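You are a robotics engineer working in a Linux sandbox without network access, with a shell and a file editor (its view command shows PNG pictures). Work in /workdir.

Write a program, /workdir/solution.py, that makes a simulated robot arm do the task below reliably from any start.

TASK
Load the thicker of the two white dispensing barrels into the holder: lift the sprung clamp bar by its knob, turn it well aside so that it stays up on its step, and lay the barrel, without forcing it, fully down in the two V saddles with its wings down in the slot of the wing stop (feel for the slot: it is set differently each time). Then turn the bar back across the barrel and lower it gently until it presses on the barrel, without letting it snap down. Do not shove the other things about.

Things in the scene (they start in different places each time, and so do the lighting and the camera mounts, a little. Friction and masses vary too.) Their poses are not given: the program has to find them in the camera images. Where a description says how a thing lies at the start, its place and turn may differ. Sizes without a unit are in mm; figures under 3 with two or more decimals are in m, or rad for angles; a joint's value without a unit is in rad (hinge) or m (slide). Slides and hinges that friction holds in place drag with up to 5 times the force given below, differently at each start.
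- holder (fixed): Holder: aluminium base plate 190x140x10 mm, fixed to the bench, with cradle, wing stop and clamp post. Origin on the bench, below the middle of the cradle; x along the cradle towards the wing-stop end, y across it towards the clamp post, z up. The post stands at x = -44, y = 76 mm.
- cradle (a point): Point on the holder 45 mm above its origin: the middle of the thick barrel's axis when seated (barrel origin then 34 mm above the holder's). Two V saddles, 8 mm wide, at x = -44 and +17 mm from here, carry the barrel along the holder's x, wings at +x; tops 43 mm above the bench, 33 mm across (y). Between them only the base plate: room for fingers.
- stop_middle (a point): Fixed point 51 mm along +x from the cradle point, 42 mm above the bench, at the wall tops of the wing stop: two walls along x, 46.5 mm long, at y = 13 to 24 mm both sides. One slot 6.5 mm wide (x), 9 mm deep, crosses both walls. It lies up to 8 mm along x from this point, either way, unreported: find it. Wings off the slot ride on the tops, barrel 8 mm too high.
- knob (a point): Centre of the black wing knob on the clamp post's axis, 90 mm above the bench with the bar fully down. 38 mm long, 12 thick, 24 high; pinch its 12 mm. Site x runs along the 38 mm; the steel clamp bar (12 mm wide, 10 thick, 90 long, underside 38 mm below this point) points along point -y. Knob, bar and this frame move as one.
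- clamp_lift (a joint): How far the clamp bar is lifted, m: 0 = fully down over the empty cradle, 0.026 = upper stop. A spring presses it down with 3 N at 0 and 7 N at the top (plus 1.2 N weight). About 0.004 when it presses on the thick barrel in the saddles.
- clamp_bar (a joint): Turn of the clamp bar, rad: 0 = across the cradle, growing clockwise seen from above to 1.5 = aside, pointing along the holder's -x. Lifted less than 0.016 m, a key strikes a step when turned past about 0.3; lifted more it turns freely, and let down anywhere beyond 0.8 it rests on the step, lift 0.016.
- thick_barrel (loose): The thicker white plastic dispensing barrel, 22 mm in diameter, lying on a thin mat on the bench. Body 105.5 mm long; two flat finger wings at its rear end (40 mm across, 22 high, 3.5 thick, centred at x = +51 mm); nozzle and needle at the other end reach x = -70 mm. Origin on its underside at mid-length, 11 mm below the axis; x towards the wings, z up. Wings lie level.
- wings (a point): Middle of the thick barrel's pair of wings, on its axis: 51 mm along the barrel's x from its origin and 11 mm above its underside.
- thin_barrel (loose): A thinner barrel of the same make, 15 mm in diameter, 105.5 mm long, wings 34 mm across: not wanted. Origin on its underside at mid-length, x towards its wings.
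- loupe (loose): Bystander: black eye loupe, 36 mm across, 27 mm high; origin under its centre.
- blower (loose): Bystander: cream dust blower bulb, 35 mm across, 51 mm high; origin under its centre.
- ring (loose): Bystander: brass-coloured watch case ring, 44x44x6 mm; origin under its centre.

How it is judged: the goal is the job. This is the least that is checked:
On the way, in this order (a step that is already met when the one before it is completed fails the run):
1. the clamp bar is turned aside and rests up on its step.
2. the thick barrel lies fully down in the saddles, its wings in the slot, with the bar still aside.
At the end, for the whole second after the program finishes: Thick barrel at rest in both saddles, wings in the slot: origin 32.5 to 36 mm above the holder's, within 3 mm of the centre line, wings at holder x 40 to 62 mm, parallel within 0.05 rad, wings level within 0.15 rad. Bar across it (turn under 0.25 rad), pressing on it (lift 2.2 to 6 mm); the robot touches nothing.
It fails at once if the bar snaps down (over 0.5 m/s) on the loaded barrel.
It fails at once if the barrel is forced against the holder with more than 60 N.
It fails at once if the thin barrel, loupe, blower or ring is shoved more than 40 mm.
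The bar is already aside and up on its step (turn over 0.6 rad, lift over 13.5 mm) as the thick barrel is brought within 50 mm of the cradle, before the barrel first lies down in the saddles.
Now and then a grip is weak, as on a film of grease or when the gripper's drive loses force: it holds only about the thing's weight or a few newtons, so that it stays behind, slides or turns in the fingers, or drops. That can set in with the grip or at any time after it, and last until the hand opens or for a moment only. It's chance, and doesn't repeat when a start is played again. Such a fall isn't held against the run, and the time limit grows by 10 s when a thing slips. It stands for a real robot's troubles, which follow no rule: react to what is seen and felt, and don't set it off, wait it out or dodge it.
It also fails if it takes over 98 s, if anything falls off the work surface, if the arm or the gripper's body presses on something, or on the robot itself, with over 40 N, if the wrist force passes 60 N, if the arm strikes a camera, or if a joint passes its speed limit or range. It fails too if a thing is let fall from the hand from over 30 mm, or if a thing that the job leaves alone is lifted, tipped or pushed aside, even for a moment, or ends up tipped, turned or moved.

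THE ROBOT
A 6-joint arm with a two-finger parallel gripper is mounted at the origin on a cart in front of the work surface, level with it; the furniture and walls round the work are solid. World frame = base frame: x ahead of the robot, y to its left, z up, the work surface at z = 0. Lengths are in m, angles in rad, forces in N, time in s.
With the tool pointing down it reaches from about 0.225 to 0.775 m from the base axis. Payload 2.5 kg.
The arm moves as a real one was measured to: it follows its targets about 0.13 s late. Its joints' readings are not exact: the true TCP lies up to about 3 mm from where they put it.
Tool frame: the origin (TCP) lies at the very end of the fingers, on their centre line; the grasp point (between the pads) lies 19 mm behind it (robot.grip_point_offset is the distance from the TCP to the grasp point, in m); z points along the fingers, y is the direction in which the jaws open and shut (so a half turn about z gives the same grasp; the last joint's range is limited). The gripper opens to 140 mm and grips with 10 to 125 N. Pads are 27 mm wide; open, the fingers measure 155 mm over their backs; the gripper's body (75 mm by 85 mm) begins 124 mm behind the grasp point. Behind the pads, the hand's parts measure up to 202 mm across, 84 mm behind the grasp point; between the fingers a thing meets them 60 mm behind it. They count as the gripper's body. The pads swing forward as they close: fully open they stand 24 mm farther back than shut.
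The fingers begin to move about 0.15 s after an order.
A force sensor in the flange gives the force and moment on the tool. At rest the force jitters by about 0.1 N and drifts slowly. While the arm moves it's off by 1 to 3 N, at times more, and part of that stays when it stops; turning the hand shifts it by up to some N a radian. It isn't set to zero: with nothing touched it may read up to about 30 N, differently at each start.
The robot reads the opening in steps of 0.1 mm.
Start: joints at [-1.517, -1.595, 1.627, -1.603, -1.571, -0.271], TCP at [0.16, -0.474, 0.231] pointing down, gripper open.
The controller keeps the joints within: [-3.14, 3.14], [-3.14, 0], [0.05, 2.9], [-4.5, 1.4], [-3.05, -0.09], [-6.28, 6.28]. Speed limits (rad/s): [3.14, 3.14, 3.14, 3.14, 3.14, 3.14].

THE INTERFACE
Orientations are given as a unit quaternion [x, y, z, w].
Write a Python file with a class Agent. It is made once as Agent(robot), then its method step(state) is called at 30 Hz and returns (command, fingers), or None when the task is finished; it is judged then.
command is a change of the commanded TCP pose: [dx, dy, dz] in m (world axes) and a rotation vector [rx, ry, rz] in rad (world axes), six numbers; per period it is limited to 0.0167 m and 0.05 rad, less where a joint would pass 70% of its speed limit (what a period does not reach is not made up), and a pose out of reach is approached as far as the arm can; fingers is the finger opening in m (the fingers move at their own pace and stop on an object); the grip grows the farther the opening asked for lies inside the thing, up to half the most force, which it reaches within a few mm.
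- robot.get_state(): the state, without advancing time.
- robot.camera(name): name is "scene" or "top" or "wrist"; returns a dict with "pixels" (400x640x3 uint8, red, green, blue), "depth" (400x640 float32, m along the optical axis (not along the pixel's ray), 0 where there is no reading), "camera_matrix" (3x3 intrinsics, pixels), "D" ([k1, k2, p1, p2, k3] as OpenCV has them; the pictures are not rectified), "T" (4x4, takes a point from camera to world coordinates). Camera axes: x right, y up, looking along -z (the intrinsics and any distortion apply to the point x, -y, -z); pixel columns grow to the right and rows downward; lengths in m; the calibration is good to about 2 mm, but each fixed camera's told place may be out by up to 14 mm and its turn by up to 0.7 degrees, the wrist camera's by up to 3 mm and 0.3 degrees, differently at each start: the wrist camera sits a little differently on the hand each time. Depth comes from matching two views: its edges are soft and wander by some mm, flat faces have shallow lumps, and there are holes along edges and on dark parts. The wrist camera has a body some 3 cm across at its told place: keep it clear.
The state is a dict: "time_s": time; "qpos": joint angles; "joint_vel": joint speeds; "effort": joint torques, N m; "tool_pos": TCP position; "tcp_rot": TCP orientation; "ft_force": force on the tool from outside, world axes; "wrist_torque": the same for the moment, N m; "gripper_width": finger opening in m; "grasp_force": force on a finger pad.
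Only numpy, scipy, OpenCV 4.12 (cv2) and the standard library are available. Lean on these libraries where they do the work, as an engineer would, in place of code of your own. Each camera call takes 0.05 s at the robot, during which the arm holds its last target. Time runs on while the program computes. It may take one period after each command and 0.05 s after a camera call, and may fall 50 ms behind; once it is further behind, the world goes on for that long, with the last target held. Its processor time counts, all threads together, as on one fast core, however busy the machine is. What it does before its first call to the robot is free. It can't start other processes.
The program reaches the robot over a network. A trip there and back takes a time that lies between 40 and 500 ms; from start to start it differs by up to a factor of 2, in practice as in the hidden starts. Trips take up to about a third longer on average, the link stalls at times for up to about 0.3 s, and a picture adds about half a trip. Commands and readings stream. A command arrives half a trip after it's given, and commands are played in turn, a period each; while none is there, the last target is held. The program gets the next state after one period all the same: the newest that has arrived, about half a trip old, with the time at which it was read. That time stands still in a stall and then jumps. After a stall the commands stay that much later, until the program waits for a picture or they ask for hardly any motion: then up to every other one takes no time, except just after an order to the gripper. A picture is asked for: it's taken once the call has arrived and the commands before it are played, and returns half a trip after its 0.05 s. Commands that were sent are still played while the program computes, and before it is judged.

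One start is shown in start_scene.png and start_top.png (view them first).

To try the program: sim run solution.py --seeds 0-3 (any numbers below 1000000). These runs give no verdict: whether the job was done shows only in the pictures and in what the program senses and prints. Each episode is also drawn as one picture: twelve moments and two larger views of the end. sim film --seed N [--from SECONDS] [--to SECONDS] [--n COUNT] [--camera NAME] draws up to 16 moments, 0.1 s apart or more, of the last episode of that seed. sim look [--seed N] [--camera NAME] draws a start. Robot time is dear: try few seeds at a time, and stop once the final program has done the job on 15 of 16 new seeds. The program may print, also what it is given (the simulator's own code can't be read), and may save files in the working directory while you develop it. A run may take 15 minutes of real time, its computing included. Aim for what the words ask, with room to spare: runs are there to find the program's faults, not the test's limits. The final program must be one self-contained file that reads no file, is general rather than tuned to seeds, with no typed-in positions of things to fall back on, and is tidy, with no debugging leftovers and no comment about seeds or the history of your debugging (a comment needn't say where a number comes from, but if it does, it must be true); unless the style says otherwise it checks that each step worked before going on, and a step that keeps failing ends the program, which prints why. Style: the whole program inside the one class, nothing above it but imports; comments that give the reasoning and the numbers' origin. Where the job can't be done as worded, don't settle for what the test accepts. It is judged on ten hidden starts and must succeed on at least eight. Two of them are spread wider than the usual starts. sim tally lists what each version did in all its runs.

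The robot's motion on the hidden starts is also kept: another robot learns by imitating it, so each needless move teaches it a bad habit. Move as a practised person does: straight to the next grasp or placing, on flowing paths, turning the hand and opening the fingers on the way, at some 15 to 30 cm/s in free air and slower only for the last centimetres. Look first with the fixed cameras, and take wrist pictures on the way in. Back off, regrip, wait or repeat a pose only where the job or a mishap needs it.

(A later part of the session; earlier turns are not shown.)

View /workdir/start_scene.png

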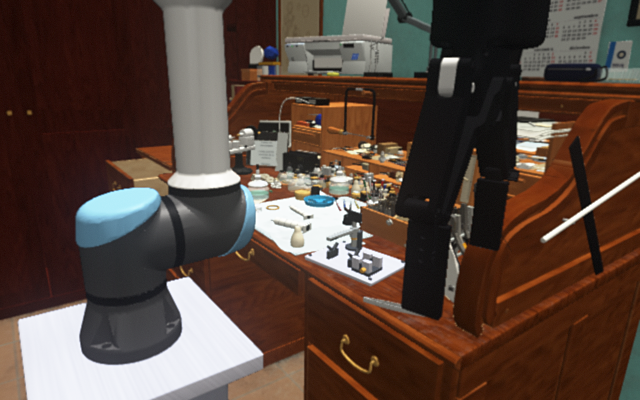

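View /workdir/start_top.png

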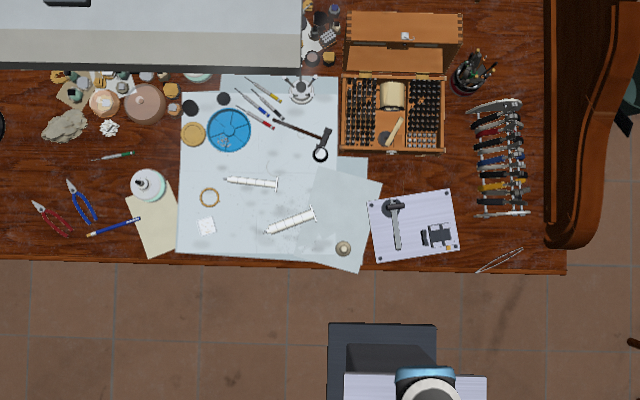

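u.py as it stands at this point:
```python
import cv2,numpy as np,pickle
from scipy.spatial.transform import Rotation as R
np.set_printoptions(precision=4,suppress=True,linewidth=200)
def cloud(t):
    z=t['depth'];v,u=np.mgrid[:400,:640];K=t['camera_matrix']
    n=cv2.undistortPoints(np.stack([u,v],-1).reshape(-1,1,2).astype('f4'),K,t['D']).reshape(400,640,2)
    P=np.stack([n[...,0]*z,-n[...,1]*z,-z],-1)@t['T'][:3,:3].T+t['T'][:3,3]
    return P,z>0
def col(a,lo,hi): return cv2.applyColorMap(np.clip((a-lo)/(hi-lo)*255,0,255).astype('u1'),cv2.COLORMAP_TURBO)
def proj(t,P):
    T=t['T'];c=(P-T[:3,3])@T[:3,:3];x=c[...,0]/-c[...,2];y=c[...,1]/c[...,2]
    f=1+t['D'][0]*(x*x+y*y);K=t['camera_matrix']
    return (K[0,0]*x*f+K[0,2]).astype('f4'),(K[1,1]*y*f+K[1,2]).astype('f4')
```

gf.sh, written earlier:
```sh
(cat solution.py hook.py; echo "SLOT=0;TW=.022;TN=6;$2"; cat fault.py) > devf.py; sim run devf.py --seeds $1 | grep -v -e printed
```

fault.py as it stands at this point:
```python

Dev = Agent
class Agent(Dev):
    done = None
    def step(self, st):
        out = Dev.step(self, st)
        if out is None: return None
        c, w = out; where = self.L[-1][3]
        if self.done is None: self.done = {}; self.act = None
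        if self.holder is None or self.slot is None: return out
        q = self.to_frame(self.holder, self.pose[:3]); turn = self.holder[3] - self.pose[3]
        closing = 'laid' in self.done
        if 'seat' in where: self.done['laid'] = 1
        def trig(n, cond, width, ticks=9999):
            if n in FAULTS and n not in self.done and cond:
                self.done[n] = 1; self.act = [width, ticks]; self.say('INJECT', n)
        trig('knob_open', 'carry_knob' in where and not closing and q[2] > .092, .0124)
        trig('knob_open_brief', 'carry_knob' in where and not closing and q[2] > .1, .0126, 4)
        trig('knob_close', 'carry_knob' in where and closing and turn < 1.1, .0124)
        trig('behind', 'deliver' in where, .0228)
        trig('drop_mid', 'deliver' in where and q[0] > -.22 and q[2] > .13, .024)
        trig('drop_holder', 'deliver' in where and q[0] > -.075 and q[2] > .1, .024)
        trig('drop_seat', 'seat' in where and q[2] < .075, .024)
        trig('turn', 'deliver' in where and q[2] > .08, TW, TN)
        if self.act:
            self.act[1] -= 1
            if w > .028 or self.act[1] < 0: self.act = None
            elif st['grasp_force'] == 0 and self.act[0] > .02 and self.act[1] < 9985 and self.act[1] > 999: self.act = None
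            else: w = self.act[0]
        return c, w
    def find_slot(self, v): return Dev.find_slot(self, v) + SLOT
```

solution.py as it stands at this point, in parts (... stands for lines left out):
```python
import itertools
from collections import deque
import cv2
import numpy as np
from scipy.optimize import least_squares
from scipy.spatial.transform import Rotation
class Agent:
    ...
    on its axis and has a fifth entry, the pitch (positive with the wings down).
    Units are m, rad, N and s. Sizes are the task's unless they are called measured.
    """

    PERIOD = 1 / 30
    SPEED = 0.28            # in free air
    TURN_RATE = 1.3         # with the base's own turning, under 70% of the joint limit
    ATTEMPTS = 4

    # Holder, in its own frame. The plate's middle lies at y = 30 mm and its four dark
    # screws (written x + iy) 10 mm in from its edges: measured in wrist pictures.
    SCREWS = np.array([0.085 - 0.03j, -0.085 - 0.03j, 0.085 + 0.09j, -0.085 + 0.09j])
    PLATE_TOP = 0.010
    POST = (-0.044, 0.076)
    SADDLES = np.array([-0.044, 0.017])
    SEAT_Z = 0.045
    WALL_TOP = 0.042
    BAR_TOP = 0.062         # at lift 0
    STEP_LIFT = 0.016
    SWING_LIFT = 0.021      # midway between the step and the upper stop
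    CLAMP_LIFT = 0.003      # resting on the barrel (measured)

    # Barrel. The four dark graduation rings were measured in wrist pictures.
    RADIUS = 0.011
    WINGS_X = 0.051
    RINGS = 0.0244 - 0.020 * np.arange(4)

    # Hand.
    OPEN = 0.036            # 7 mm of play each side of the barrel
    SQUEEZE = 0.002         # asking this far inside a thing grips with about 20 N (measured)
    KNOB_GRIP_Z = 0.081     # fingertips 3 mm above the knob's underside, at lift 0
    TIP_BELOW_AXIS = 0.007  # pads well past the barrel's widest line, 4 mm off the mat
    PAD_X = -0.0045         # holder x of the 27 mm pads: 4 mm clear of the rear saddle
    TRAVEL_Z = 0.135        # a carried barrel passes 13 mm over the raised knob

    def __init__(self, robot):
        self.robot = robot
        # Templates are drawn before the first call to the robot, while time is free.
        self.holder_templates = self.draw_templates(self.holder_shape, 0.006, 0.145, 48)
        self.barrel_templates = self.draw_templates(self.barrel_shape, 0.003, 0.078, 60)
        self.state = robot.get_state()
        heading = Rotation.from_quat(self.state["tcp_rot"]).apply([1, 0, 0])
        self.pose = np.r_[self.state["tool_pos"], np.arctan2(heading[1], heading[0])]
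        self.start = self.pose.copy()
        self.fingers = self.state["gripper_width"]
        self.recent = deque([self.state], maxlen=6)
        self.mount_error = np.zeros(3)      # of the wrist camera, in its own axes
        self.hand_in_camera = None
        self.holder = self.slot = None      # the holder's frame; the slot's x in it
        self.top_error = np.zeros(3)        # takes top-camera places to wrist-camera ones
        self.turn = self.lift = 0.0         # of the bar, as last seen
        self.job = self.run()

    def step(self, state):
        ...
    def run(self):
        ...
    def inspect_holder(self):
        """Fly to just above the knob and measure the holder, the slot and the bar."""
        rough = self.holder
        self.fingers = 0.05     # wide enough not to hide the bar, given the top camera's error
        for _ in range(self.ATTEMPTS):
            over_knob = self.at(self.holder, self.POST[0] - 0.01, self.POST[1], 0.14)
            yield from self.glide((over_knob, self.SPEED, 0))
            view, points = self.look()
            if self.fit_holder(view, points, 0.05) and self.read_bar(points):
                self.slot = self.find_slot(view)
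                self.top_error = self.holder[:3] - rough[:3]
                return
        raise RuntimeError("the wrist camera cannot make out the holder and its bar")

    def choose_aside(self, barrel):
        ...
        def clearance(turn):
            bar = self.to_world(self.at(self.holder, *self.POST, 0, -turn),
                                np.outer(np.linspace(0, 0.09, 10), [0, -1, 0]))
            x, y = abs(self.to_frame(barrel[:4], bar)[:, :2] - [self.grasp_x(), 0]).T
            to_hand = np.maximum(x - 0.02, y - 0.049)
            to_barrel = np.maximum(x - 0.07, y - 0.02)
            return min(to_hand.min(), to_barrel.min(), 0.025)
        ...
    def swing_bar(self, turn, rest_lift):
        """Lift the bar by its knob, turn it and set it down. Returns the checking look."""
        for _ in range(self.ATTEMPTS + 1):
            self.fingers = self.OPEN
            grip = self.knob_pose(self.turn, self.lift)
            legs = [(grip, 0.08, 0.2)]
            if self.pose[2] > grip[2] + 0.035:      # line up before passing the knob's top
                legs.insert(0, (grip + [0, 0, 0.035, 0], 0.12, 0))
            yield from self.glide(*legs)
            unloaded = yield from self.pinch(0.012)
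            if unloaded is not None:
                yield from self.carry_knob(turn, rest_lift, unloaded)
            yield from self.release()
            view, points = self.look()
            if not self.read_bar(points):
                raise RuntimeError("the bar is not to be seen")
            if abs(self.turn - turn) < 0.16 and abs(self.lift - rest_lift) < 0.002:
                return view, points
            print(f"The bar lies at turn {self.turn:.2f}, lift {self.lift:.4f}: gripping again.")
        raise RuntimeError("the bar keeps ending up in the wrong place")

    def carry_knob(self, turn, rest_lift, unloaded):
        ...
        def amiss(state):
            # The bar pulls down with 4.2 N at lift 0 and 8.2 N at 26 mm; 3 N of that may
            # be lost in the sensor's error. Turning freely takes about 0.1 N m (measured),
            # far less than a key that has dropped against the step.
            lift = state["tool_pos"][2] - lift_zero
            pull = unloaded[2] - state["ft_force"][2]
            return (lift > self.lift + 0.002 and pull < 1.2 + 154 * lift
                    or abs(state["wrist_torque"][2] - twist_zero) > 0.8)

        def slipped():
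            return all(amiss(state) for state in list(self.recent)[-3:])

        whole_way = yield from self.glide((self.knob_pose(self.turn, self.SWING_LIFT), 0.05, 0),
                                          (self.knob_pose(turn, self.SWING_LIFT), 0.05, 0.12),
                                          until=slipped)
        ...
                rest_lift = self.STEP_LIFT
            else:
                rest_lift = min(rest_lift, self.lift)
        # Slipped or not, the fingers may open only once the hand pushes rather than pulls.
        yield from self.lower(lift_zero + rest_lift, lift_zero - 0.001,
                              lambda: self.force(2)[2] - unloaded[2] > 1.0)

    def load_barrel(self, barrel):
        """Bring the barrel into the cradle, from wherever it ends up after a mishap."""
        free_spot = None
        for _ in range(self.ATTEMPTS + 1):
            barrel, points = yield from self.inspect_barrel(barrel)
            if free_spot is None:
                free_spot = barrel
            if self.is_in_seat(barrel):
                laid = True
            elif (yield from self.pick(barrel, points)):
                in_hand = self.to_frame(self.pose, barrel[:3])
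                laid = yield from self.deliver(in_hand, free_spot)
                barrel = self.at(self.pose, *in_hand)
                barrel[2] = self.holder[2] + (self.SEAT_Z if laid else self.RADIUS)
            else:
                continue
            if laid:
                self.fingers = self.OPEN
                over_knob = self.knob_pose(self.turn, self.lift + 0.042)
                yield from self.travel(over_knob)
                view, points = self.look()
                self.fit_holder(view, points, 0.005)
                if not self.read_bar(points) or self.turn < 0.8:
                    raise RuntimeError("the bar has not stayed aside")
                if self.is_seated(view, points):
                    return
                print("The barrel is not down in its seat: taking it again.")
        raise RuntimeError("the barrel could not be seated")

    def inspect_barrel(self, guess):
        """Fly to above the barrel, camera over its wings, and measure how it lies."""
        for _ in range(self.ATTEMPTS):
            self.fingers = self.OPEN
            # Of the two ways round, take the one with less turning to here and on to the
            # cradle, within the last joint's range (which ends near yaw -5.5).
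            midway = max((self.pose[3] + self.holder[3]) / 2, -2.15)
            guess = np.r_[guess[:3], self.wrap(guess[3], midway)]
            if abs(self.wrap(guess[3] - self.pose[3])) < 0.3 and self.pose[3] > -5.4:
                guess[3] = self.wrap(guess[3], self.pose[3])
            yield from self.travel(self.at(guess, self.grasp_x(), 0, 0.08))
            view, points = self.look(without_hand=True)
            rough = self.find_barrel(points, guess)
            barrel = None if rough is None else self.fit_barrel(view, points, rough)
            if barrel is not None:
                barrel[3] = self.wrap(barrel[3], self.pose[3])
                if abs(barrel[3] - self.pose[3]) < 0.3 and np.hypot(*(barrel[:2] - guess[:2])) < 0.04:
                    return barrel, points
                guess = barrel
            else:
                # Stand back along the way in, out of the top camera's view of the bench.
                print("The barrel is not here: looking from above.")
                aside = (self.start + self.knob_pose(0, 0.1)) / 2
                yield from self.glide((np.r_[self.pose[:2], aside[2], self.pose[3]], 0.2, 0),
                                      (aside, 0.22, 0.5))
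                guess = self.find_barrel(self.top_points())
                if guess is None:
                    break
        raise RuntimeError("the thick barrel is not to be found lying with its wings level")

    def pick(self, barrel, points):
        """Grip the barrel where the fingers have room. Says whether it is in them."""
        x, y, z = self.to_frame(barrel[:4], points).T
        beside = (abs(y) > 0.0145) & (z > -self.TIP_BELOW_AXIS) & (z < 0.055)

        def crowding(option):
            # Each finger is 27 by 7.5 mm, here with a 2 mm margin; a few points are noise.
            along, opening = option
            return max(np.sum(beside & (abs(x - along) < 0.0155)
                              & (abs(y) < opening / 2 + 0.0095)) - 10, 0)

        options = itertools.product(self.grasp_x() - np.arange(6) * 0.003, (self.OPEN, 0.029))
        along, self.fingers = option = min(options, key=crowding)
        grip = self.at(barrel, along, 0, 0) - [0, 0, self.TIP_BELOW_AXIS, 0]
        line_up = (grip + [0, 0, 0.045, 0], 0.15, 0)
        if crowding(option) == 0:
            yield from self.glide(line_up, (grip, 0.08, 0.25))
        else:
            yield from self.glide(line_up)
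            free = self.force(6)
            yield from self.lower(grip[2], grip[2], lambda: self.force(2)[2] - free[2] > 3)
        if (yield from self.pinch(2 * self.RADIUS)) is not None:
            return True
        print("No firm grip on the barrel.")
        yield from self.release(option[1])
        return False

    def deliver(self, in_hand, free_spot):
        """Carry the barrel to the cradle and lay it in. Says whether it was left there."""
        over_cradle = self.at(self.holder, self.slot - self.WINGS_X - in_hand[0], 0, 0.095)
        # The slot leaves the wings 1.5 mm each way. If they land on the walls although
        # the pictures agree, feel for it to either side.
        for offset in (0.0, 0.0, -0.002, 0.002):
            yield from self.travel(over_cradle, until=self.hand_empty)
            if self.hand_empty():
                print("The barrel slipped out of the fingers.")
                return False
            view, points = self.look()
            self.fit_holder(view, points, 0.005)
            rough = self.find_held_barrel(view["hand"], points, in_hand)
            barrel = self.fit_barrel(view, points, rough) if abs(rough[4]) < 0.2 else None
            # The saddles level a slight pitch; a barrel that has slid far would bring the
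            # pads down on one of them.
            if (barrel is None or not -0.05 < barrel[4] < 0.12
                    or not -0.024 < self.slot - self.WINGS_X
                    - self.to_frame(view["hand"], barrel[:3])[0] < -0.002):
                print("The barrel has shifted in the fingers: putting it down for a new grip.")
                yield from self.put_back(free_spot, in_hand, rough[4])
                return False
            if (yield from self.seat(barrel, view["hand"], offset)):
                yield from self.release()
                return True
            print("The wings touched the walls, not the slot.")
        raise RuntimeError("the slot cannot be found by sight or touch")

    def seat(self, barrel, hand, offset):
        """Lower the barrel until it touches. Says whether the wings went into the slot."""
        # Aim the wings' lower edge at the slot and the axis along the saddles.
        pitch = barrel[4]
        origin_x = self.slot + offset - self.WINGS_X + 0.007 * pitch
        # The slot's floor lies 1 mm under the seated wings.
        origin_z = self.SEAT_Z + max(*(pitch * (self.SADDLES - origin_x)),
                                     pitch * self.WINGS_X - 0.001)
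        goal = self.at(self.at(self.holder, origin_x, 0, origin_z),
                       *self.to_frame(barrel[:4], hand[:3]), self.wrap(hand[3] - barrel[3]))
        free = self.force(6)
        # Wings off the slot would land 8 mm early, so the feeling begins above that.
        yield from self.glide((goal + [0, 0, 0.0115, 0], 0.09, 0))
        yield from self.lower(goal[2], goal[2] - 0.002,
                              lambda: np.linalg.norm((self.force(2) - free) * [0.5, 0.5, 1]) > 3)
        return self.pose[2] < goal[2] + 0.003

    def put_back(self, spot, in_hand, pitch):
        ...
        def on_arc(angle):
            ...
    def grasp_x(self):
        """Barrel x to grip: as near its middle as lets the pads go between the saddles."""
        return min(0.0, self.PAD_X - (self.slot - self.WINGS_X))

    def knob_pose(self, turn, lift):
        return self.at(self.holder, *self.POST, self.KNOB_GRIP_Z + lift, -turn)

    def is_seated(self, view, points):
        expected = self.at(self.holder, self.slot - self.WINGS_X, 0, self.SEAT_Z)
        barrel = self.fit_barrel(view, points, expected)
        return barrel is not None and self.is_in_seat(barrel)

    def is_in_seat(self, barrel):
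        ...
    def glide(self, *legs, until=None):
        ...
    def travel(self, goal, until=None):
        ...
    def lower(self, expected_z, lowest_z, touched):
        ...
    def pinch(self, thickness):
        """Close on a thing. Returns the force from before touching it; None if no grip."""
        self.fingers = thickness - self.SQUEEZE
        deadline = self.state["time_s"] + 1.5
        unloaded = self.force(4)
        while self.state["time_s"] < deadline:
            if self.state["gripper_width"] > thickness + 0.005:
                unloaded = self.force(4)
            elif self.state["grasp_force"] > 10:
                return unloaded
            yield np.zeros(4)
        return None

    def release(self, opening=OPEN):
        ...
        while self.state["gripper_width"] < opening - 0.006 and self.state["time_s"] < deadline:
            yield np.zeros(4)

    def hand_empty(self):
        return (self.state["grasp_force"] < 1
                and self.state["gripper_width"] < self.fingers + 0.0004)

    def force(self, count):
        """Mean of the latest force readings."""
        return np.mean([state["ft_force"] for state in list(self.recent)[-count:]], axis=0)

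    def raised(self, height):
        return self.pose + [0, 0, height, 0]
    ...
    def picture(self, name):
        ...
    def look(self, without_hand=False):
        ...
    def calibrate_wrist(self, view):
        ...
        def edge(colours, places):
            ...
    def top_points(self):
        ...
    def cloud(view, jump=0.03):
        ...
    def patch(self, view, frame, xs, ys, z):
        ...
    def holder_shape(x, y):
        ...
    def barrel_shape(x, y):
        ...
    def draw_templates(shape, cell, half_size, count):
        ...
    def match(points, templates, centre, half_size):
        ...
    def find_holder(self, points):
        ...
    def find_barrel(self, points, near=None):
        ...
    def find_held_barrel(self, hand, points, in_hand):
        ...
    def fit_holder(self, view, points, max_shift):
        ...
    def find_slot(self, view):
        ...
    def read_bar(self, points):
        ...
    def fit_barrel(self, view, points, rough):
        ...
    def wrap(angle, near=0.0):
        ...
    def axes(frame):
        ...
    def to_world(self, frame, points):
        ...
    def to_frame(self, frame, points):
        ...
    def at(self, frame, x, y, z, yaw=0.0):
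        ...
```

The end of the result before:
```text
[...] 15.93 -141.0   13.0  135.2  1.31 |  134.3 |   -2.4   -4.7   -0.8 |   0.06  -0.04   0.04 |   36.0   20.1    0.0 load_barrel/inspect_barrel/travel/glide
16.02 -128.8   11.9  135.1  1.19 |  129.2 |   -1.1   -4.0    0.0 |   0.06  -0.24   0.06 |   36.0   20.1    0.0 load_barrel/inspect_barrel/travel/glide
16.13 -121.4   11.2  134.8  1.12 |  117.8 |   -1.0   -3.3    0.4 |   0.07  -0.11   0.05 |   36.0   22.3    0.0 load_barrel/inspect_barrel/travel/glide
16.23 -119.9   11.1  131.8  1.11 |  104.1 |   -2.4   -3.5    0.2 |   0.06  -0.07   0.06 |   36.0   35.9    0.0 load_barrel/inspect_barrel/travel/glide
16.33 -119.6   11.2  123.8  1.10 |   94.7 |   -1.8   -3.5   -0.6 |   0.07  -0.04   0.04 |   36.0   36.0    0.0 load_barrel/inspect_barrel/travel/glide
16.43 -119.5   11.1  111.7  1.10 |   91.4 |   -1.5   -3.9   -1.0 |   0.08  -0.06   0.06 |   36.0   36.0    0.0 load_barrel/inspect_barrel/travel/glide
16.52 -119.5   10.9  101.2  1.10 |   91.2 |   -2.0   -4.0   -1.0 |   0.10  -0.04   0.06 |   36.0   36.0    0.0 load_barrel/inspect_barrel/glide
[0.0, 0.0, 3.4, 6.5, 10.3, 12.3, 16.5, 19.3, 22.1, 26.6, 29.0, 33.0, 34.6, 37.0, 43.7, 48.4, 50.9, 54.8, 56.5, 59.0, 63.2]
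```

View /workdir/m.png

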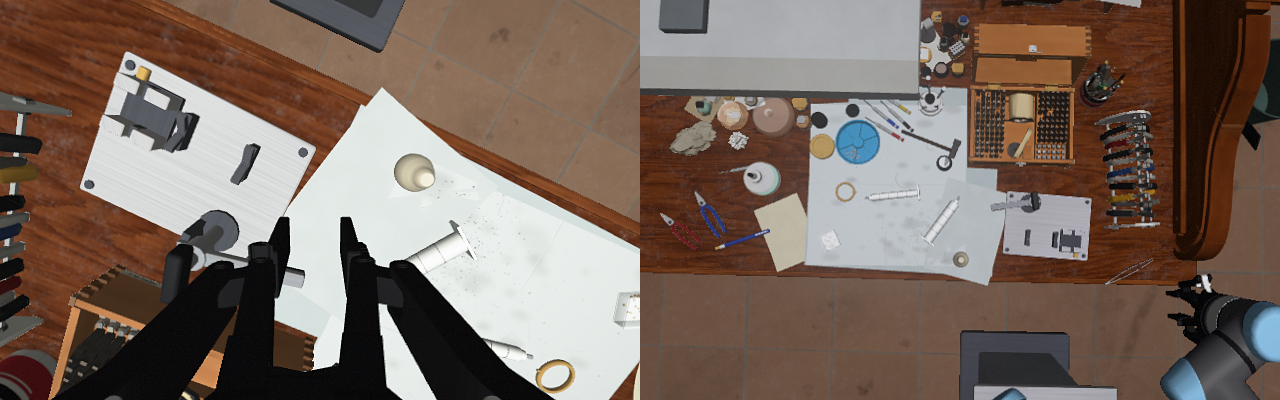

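```bash
cd /workdir; cat > t8.py <<'E'
from u import *
import glob
for f in sorted(glob.glob('d/r_*')):
    d=pickle.load(open(f,'rb'));L=d['L'];h=d['holder'];out=[];i=0
    while i<len(L):
        if L[i][3].endswith('carry_knob/glide'):
            j=i
            while L[j][3].endswith('carry_knob/glide'): j+=1
            k=i
            while L[k][0]['gripper_width']<.017:k-=1
            f0=np.mean([l[0]['ft_force'][2] for l in L[k-3:k+1]]);z0=L[i][1][2]
            e=np.array([f0-l[0]['ft_force'][2]-4.2-154*(l[0]['tool_pos'][2]-h[2]-.081) for l in L[i:j] if l[0]['tool_pos'][2]>z0+.002])
            if len(e)>5: out.append('mean %.1f worst3 %.1f worst4 %.1f'%(e.mean(),min(e[a:a+3].max() for a in range(len(e)-2)),min(e[a:a+4].max() for a in range(len(e)-3))))
            i=j
        i+=1
    print(f,out)
E
python3 t8.py
```

```text
d/r_167120.pkl ['mean 0.1 worst3 -0.2 worst4 -0.1']
d/r_214140.pkl ['mean 0.3 worst3 -0.0 worst4 -0.0', 'mean 0.1 worst3 -0.3 worst4 -0.0']
d/r_21550.pkl ['mean 0.7 worst3 0.2 worst4 0.4']
d/r_241560.pkl ['mean -0.2 worst3 -0.5 worst4 -0.4', 'mean 0.2 worst3 -0.2 worst4 -0.1']
d/r_24447.pkl []
d/r_298554.pkl ['mean 0.5 worst3 0.0 worst4 0.2', 'mean 0.5 worst3 0.1 worst4 0.3']
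d/r_407745.pkl ['mean -0.4 worst3 0.6 worst4 0.6', 'mean 0.3 worst3 -0.2 worst4 -0.2']
d/r_655252.pkl ['mean 0.5 worst3 0.1 worst4 0.1', 'mean -0.2 worst3 -0.8 worst4 -0.5']
d/r_785669.pkl ['mean 0.5 worst3 0.1 worst4 0.2', 'mean -0.4 worst3 -0.8 worst4 -0.8']
d/r_81148.pkl ['mean -0.1 worst3 1.2 worst4 1.2', 'mean 0.4 worst3 -0.1 worst4 0.0', 'mean -1.4 worst3 -2.6 worst4 -2.6']
d/r_81246.pkl ['mean 0.3 worst3 -0.1 worst4 -0.0', 'mean 0.6 worst3 0.2 worst4 0.2']
```

```bash
cd /workdir; python3 - <<'E'
s=open('solution.py').read()
def rep(a,b):
    global s
    assert s.count(a)==1,a
    s=s.replace(a,b)
def between(a,b,new):
    global s
    i=s.index(a);j=s.index(b,i);s=s[:i]+new+s[j:]
between("            # The bar pulls down","        def slipped",'''            # The bar pulls down with 4.2 N at lift 0 and 8.2 N at 26 mm; a sound grip reads
            # within 1 N of that, and turning takes about 0.1 N m (both measured), far less
            # than a key that has dropped against the step.
            lift = state["tool_pos"][2] - lift_zero
            shortfall = 4.2 + 154 * lift - (unloaded[2] - state["ft_force"][2])
            return (lift > self.lift + 0.002 and shortfall > 1.7
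                    or abs(state["wrist_torque"][2] - twist_zero) > 0.8
                    or state["grasp_force"] < self.FIRM)

''')
rep("    KNOB_GRIP_Z =","    FIRM = 10.0             # a grip with less force than this is not trusted\n    KNOB_GRIP_Z =")
rep('''self.state["grasp_force"] > 10:''','''self.state["grasp_force"] > self.FIRM:''')
rep("    ATTEMPTS = 4\n","    ATTEMPTS = 5\n")
s=s.replace("self.ATTEMPTS + 1","self.ATTEMPTS")
rep('''        heading = Rotation.from_quat(self.state["tcp_rot"]).apply([1, 0, 0])
        self.pose = np.r_[self.state["tool_pos"], np.arctan2(heading[1], heading[0])]
''','''        self.pose = self.read_pose()        # as commanded from here on
''')
rep("        self.job = self.run()\n","        self.misses = 0                     # times the wings have landed beside the slot\n        self.job = self.run()\n")
rep("    def force(self, count):",'''    def read_pose(self):
        heading = Rotation.from_quat(self.state["tcp_rot"]).apply([1, 0, 0])
        return np.r_[self.state["tool_pos"], np.arctan2(heading[1], heading[0])]

    def force(self, count):''')
rep('''            bar = self.to_world(self.at(self.holder, *self.POST, 0, -turn),
                                np.outer(np.linspace(0, 0.09, 10), [0, -1, 0]))
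            x, y = abs(self.to_frame(barrel[:4], bar)[:, :2] - [self.grasp_x(), 0]).T
''','''            bar = self.to_frame(barrel[:4], self.raised_bar(turn))
            x, y = abs(bar[:, :2] - [self.grasp_x(), 0]).T
''')
rep("y - 0.049)\n","y - 0.049)\n")
rep("to_barrel.min(), 0.025)","to_barrel.min(), 0.02)")
rep("    def is_seated(",'''    def raised_bar(self, turn):
        """Points along the top edges of the bar and of its knob, resting on the step."""
        bar = [(x, y, self.BAR_TOP) for x in (-0.006, 0.006) for y in np.linspace(-0.09, 0, 90)]
        knob = [(x, y, 0.102) for x in np.linspace(-0.019, 0.019, 38) for y in (-0.006, 0.006)]
        return self.to_world(self.at(self.holder, *self.POST, self.STEP_LIFT, -turn), bar + knob)

    def is_seated(''')
between("    def load_barrel","            if laid:",'''    def load_barrel(self, barrel):
        """Bring the barrel into the cradle, from wherever it ends up after a mishap."""
        free_spot, dropped = None, False
        for _ in range(self.ATTEMPTS):
            barrel, points = yield from self.inspect_barrel(barrel, dropped)
            if free_spot is None:
                free_spot = barrel
            laid, dropped = self.is_in_seat(barrel), False
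            if not laid and (yield from self.pick(barrel, points)):
                in_hand = self.to_frame(self.pose, barrel[:3])
                laid = yield from self.deliver(in_hand, free_spot)
                left_at = self.at(self.read_pose(), *in_hand)
                dropped = not laid and all(np.hypot(*(left_at[:2] - place[:2])) > 0.02
                                           for place in (barrel, free_spot))
                barrel = np.r_[left_at[:2], self.holder[2] + (self.SEAT_Z if laid else self.RADIUS),
                               left_at[3]]
''')
rep("def inspect_barrel(self, guess):","def inspect_barrel(self, guess, dropped):")
rep('''            yield from self.travel(self.at(guess, self.grasp_x(), 0, 0.08))
''','''            # A dropped barrel may have bounced: first have the place well ahead of the hand,
            # which hides what lies beside it. Stay high then, and also near the knob.
            over = self.at(guess, -0.07 if dropped else self.grasp_x(), 0, 0.08)
            if dropped or np.hypot(*(over - self.knob_pose(0, 0))[:2]) < 0.07:
                over[2] = self.holder[2] + self.TRAVEL_Z
            yield from self.travel(over)
''')
rep('''                if abs(barrel[3] - self.pose[3]) < 0.3 and np.hypot(*(barrel[:2] - guess[:2])) < 0.04:
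''','''                if abs(barrel[3] - self.pose[3]) < 0.3 and np.hypot(*(barrel[:2] - over[:2])) < 0.04:
''')
rep('''                if guess is None:
                    break
''','''                if guess is None:
                    break
            dropped = False
''')
between("        x, y, z = self.to_frame(barrel[:4], points).T\n        beside","        if (yield from self.pinch(2",'''        nearby = points[np.hypot(*(points[:, :2] - barrel[:2]).T) < 0.07]
        x, y, z = self.to_frame(barrel[:4], np.r_[nearby, self.raised_bar(self.turn)]).T
        z = z + self.TIP_BELOW_AXIS

        def obstruction(option):
            # How far above the grip the sinking hand would meet something. Each finger is
            # 27 by 7.5 mm; 60 mm up the hand widens. Margins of 2 mm; ten points are noise.
            along, opening = option
            fingers = (abs(x - along) < 0.0155) & (abs(y) > 0.0145) & (abs(y) < opening / 2 + 0.0095)
            links = (abs(x - along) < 0.022) & (abs(y) < 0.051)
            return np.sort(np.r_[z[fingers], z[links] - 0.06, np.zeros(10)])[-10]

        options = itertools.product(self.grasp_x() - np.arange(6) * 0.003, (self.OPEN, 0.029))
        along, self.fingers = option = min(options, key=obstruction)
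        grip = self.at(barrel, along, 0, 0) - [0, 0, self.TIP_BELOW_AXIS, 0]
        if obstruction(option) == 0:
            yield from self.glide((grip + [0, 0, 0.045, 0], 0.15, 0), (grip, 0.08, 0.25))
        else:
            # The margins may still let it pass, so try by feel.
            yield from self.glide((grip + [0, 0, max(obstruction(option) + 0.01, 0.025), 0], 0.1, 0))
            free = self.force(6)
            yield from self.lower(grip[2], grip[2], lambda: self.force(2)[2] - free[2] > 3)
            if self.pose[2] > grip[2] + 0.004:
                raise RuntimeError("there is no room for the fingers beside the barrel")
''')
between("        # The slot leaves the wings","            yield from self.travel(over_cradle","        for _ in self.PROBES:\n")
rep('''            if (yield from self.seat(barrel, view["hand"], offset)):
                yield from self.release()
                return True
''','''            slot = self.slot + self.PROBES[self.misses % len(self.PROBES)]
            if (yield from self.seat(barrel, view["hand"], slot)):
                self.slot, self.misses = slot, 0
                yield from self.release()
                return True
            self.misses += 1
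''')
rep("def seat(self, barrel, hand, offset):","def seat(self, barrel, hand, slot):")
rep("origin_x = self.slot + offset - self.WINGS_X","origin_x = slot - self.WINGS_X")
rep("        return self.pose[2] < goal[2] + 0.003\n","        # On the walls, the barrel may tip in the fingers, but it stops some 3 mm high.\n        return self.pose[2] < goal[2] + 0.0005\n")
rep("\n    # Barrel. The four","    # Where to feel for the slot, from where it is seen: it leaves the wings 1.5 mm each way.\n    PROBES = (0.0, -0.0025, 0.0025, 0.0, -0.005)\n\n    # Barrel. The four")
open('solution.py','w').write(s)
E
sed -i "s/st\['grasp_force'\] == 0 and self.act\[0\] > .02 and self.act\[1\] < 9985/self.act[0] > .023 and self.act[1] < 9993/" fault.py
sh gf.sh 21 "FAULTS=['knob_close','drop_mid'];SLOT=.003"; sh gf.sh 22 "FAULTS=['drop_holder']";sh gf.sh 23 "FAULTS=['turn','drop_seat'];TW=.0219;TN=12"
```

```text
seed 21: ran (42.56 s, 2.48 s of it while the program computed)
  peaks (forces smoothed over 0.04 s; joint_speed as a share of its limit): {'wrist_N': 11.8, 'joint_speed': 0.62}
      3.7 bar True 0.029 -0.3
      7.9 lower 0.7s end -0.8 mm True
      8.2 bar True 1.334 15.7
     10.2 barrel [-280.2   19.1   12.8] yaw -2.499 pitch 0.001 hand [  5.7  -1.9 -79.4]
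     12.9 INJECT drop_mid
    The barrel slipped out of the fingers.
     14.1 barrel None [ 0.4966  0.2201  0.0172  2.7227 -0.1011]
    The barrel is not here: looking from above.
     19.8 barrel None [ 0.568   0.341   0.0048 -1.4661  0.0143]
    The barrel is not here: looking from above.
     25.6 barrel None [ 0.568   0.341   0.0049 -1.4661  0.008 ]
    The barrel is not here: looking from above.
     31.5 barrel None [ 0.568   0.338   0.0048 -1.4661  0.0126]
    The barrel is not here: looking from above.
     37.5 barrel None [ 0.568   0.341   0.005  -1.4661  0.0091]
    The barrel is not here: looking from above.
    Stopped: the thick barrel is not to be found lying with its wings level.
    id 407745 slot 0.05602127870212456 holder [ 0.4784  0.0071 -0.0004 -1.62  ]
seed 21 drawn, picture: /workdir/pics/film_31_21.png
1 run
seed 22: ran (43.68 s, 2.23 s of it while the program computed)
  peaks (forces smoothed over 0.04 s; joint_speed as a share of its limit): {'wrist_N': 12.4, 'joint_speed': 0.53}
      3.5 bar True 0.069 -0.5
      8.1 lower 1.0s end -0.9 mm True
      8.4 bar True 1.326 15.6
     11.1 barrel [-354.6    6.8   12.9] yaw 2.915 pitch 0.000 hand [  7.5   0.1 -77.7]
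     15.5 INJECT drop_holder
    The barrel slipped out of the fingers.
     16.9 barrel None [ 0.4241  0.1138  0.0154  0.9425 -0.1076]
    The barrel is not here: looking from above.
     22.2 barrel None [ 0.424   0.113   0.0152  0.9425 -0.1126]
    The barrel is not here: looking from above.
     27.8 barrel None [ 0.424   0.113   0.0152  0.9425 -0.1132]
    The barrel is not here: looking from above.
     33.3 barrel None [ 0.424   0.113   0.0153  0.9425 -0.1142]
    The barrel is not here: looking from above.
     38.9 barrel None [ 0.424   0.113   0.0152  0.9425 -0.1144]
    The barrel is not here: looking from above.
    Stopped: the thick barrel is not to be found lying with its wings level.
    id 241560 slot 0.0500884652464759 holder [ 0.4689  0.0012 -0.0007 -1.482 ]
seed 22 drawn, picture: /workdir/pics/film_32_22.png
1 run
seed 23: ran (62.98 s, 1.27 s of it while the program computed)
  peaks (forces smoothed over 0.04 s; joint_speed as a share of its limit): {'wrist_N': 21.87, 'joint_speed': 0.43}
      3.5 bar True 0.087 -0.3
      8.0 lower 1.0s end -0.9 mm True
      8.4 bar True 1.326 15.6
     11.8 barrel [-357.5  -37.3   13. ] yaw 1.465 pitch 0.005 hand [  3.9   0.8 -78.4]
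     14.3 INJECT turn
     16.2 barrel [  0.3   0.2 102. ] yaw -0.001 pitch 0.058 hand [7.8 0.  4.4]
     17.0 INJECT drop_seat
     18.2 lower 0.9s end 4.1 mm True
    The wings touched the walls, not the slot.
     18.9 barrel [ 1.   0.5 88.4] yaw -0.003 pitch 0.010 hand [ 8.4 -0.  -3.9]
     20.9 lower 1.2s end 0.8 mm True
    The wings touched the walls, not the slot.
     21.6 barrel [ 1.1  0.5 88.7] yaw -0.005 pitch -0.039 hand [ 8.7 -0.  -3.8]
     23.8 lower 1.4s end -0.7 mm True
     25.9 bar True 1.319 15.8
     25.9 barrel [-0.1  0.9 48.5] yaw 0.017 pitch -0.078 hand [ 83.2  27.5 -90.1]
    The barrel is not down in its seat: taking it again.
     27.7 barrel [-0.4  0.2 48.5] yaw 0.020 pitch -0.074 hand [ 11.6   0.5 -78. ]
    The barrel slipped out of the fingers.
     30.4 barrel None [ 0.491   0.0209  0.0475 -1.7802 -0.0739]
    The barrel is not here: looking from above.
     34.6 barrel [-0.5 -0.  48.6] yaw 0.011 pitch -0.073 hand [  5.6   1.8 -80.4]
     37.1 barrel [ 0.3  1.2 99.7] yaw 0.003 pitch -0.071 hand [10.1  0.   7.5]
    The barrel has shifted in the fingers: putting it down for a new grip.
     42.4 lower 2.6s end 0.0 mm False
     43.8 barrel [-359.8  -36.6   13.2] yaw 1.456 pitch 0.002 hand [ 10.1  -0.3 -75. ]
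     48.1 barrel [  0.   -0.1 104.2] yaw 0.002 pitch 0.006 hand [10.2  0.   6.7]
     50.0 lower 0.9s end 3.8 mm True
    The wings touched the walls, not the slot.
     50.7 barrel [ 0.2  0.2 99.3] yaw -0.003 pitch -0.022 hand [10.3  0.   7.1]
     53.3 lower 1.6s end -0.9 mm True
     55.5 bar True 1.319 15.8
     55.5 barrel [-0.1 -0.2 44.5] yaw -0.008 pitch 0.003 hand [ 83.8  24.4 -94.1]
     60.3 lower 1.8s end -0.8 mm True
     60.6 bar True -0.027 2.8
     61.6 barrel [-0.1 -0.5 44.6] yaw -0.009 pitch 0.002 hand [ 47.  -76.5 -38.6]
    Done: the barrel is seated and the bar presses on it.
    id 785669 slot 0.054092032121673406 holder [ 0.4909  0.0191 -0.0001 -1.7476]
seed 23 drawn, picture: /workdir/pics/film_33_23.png
1 run
```

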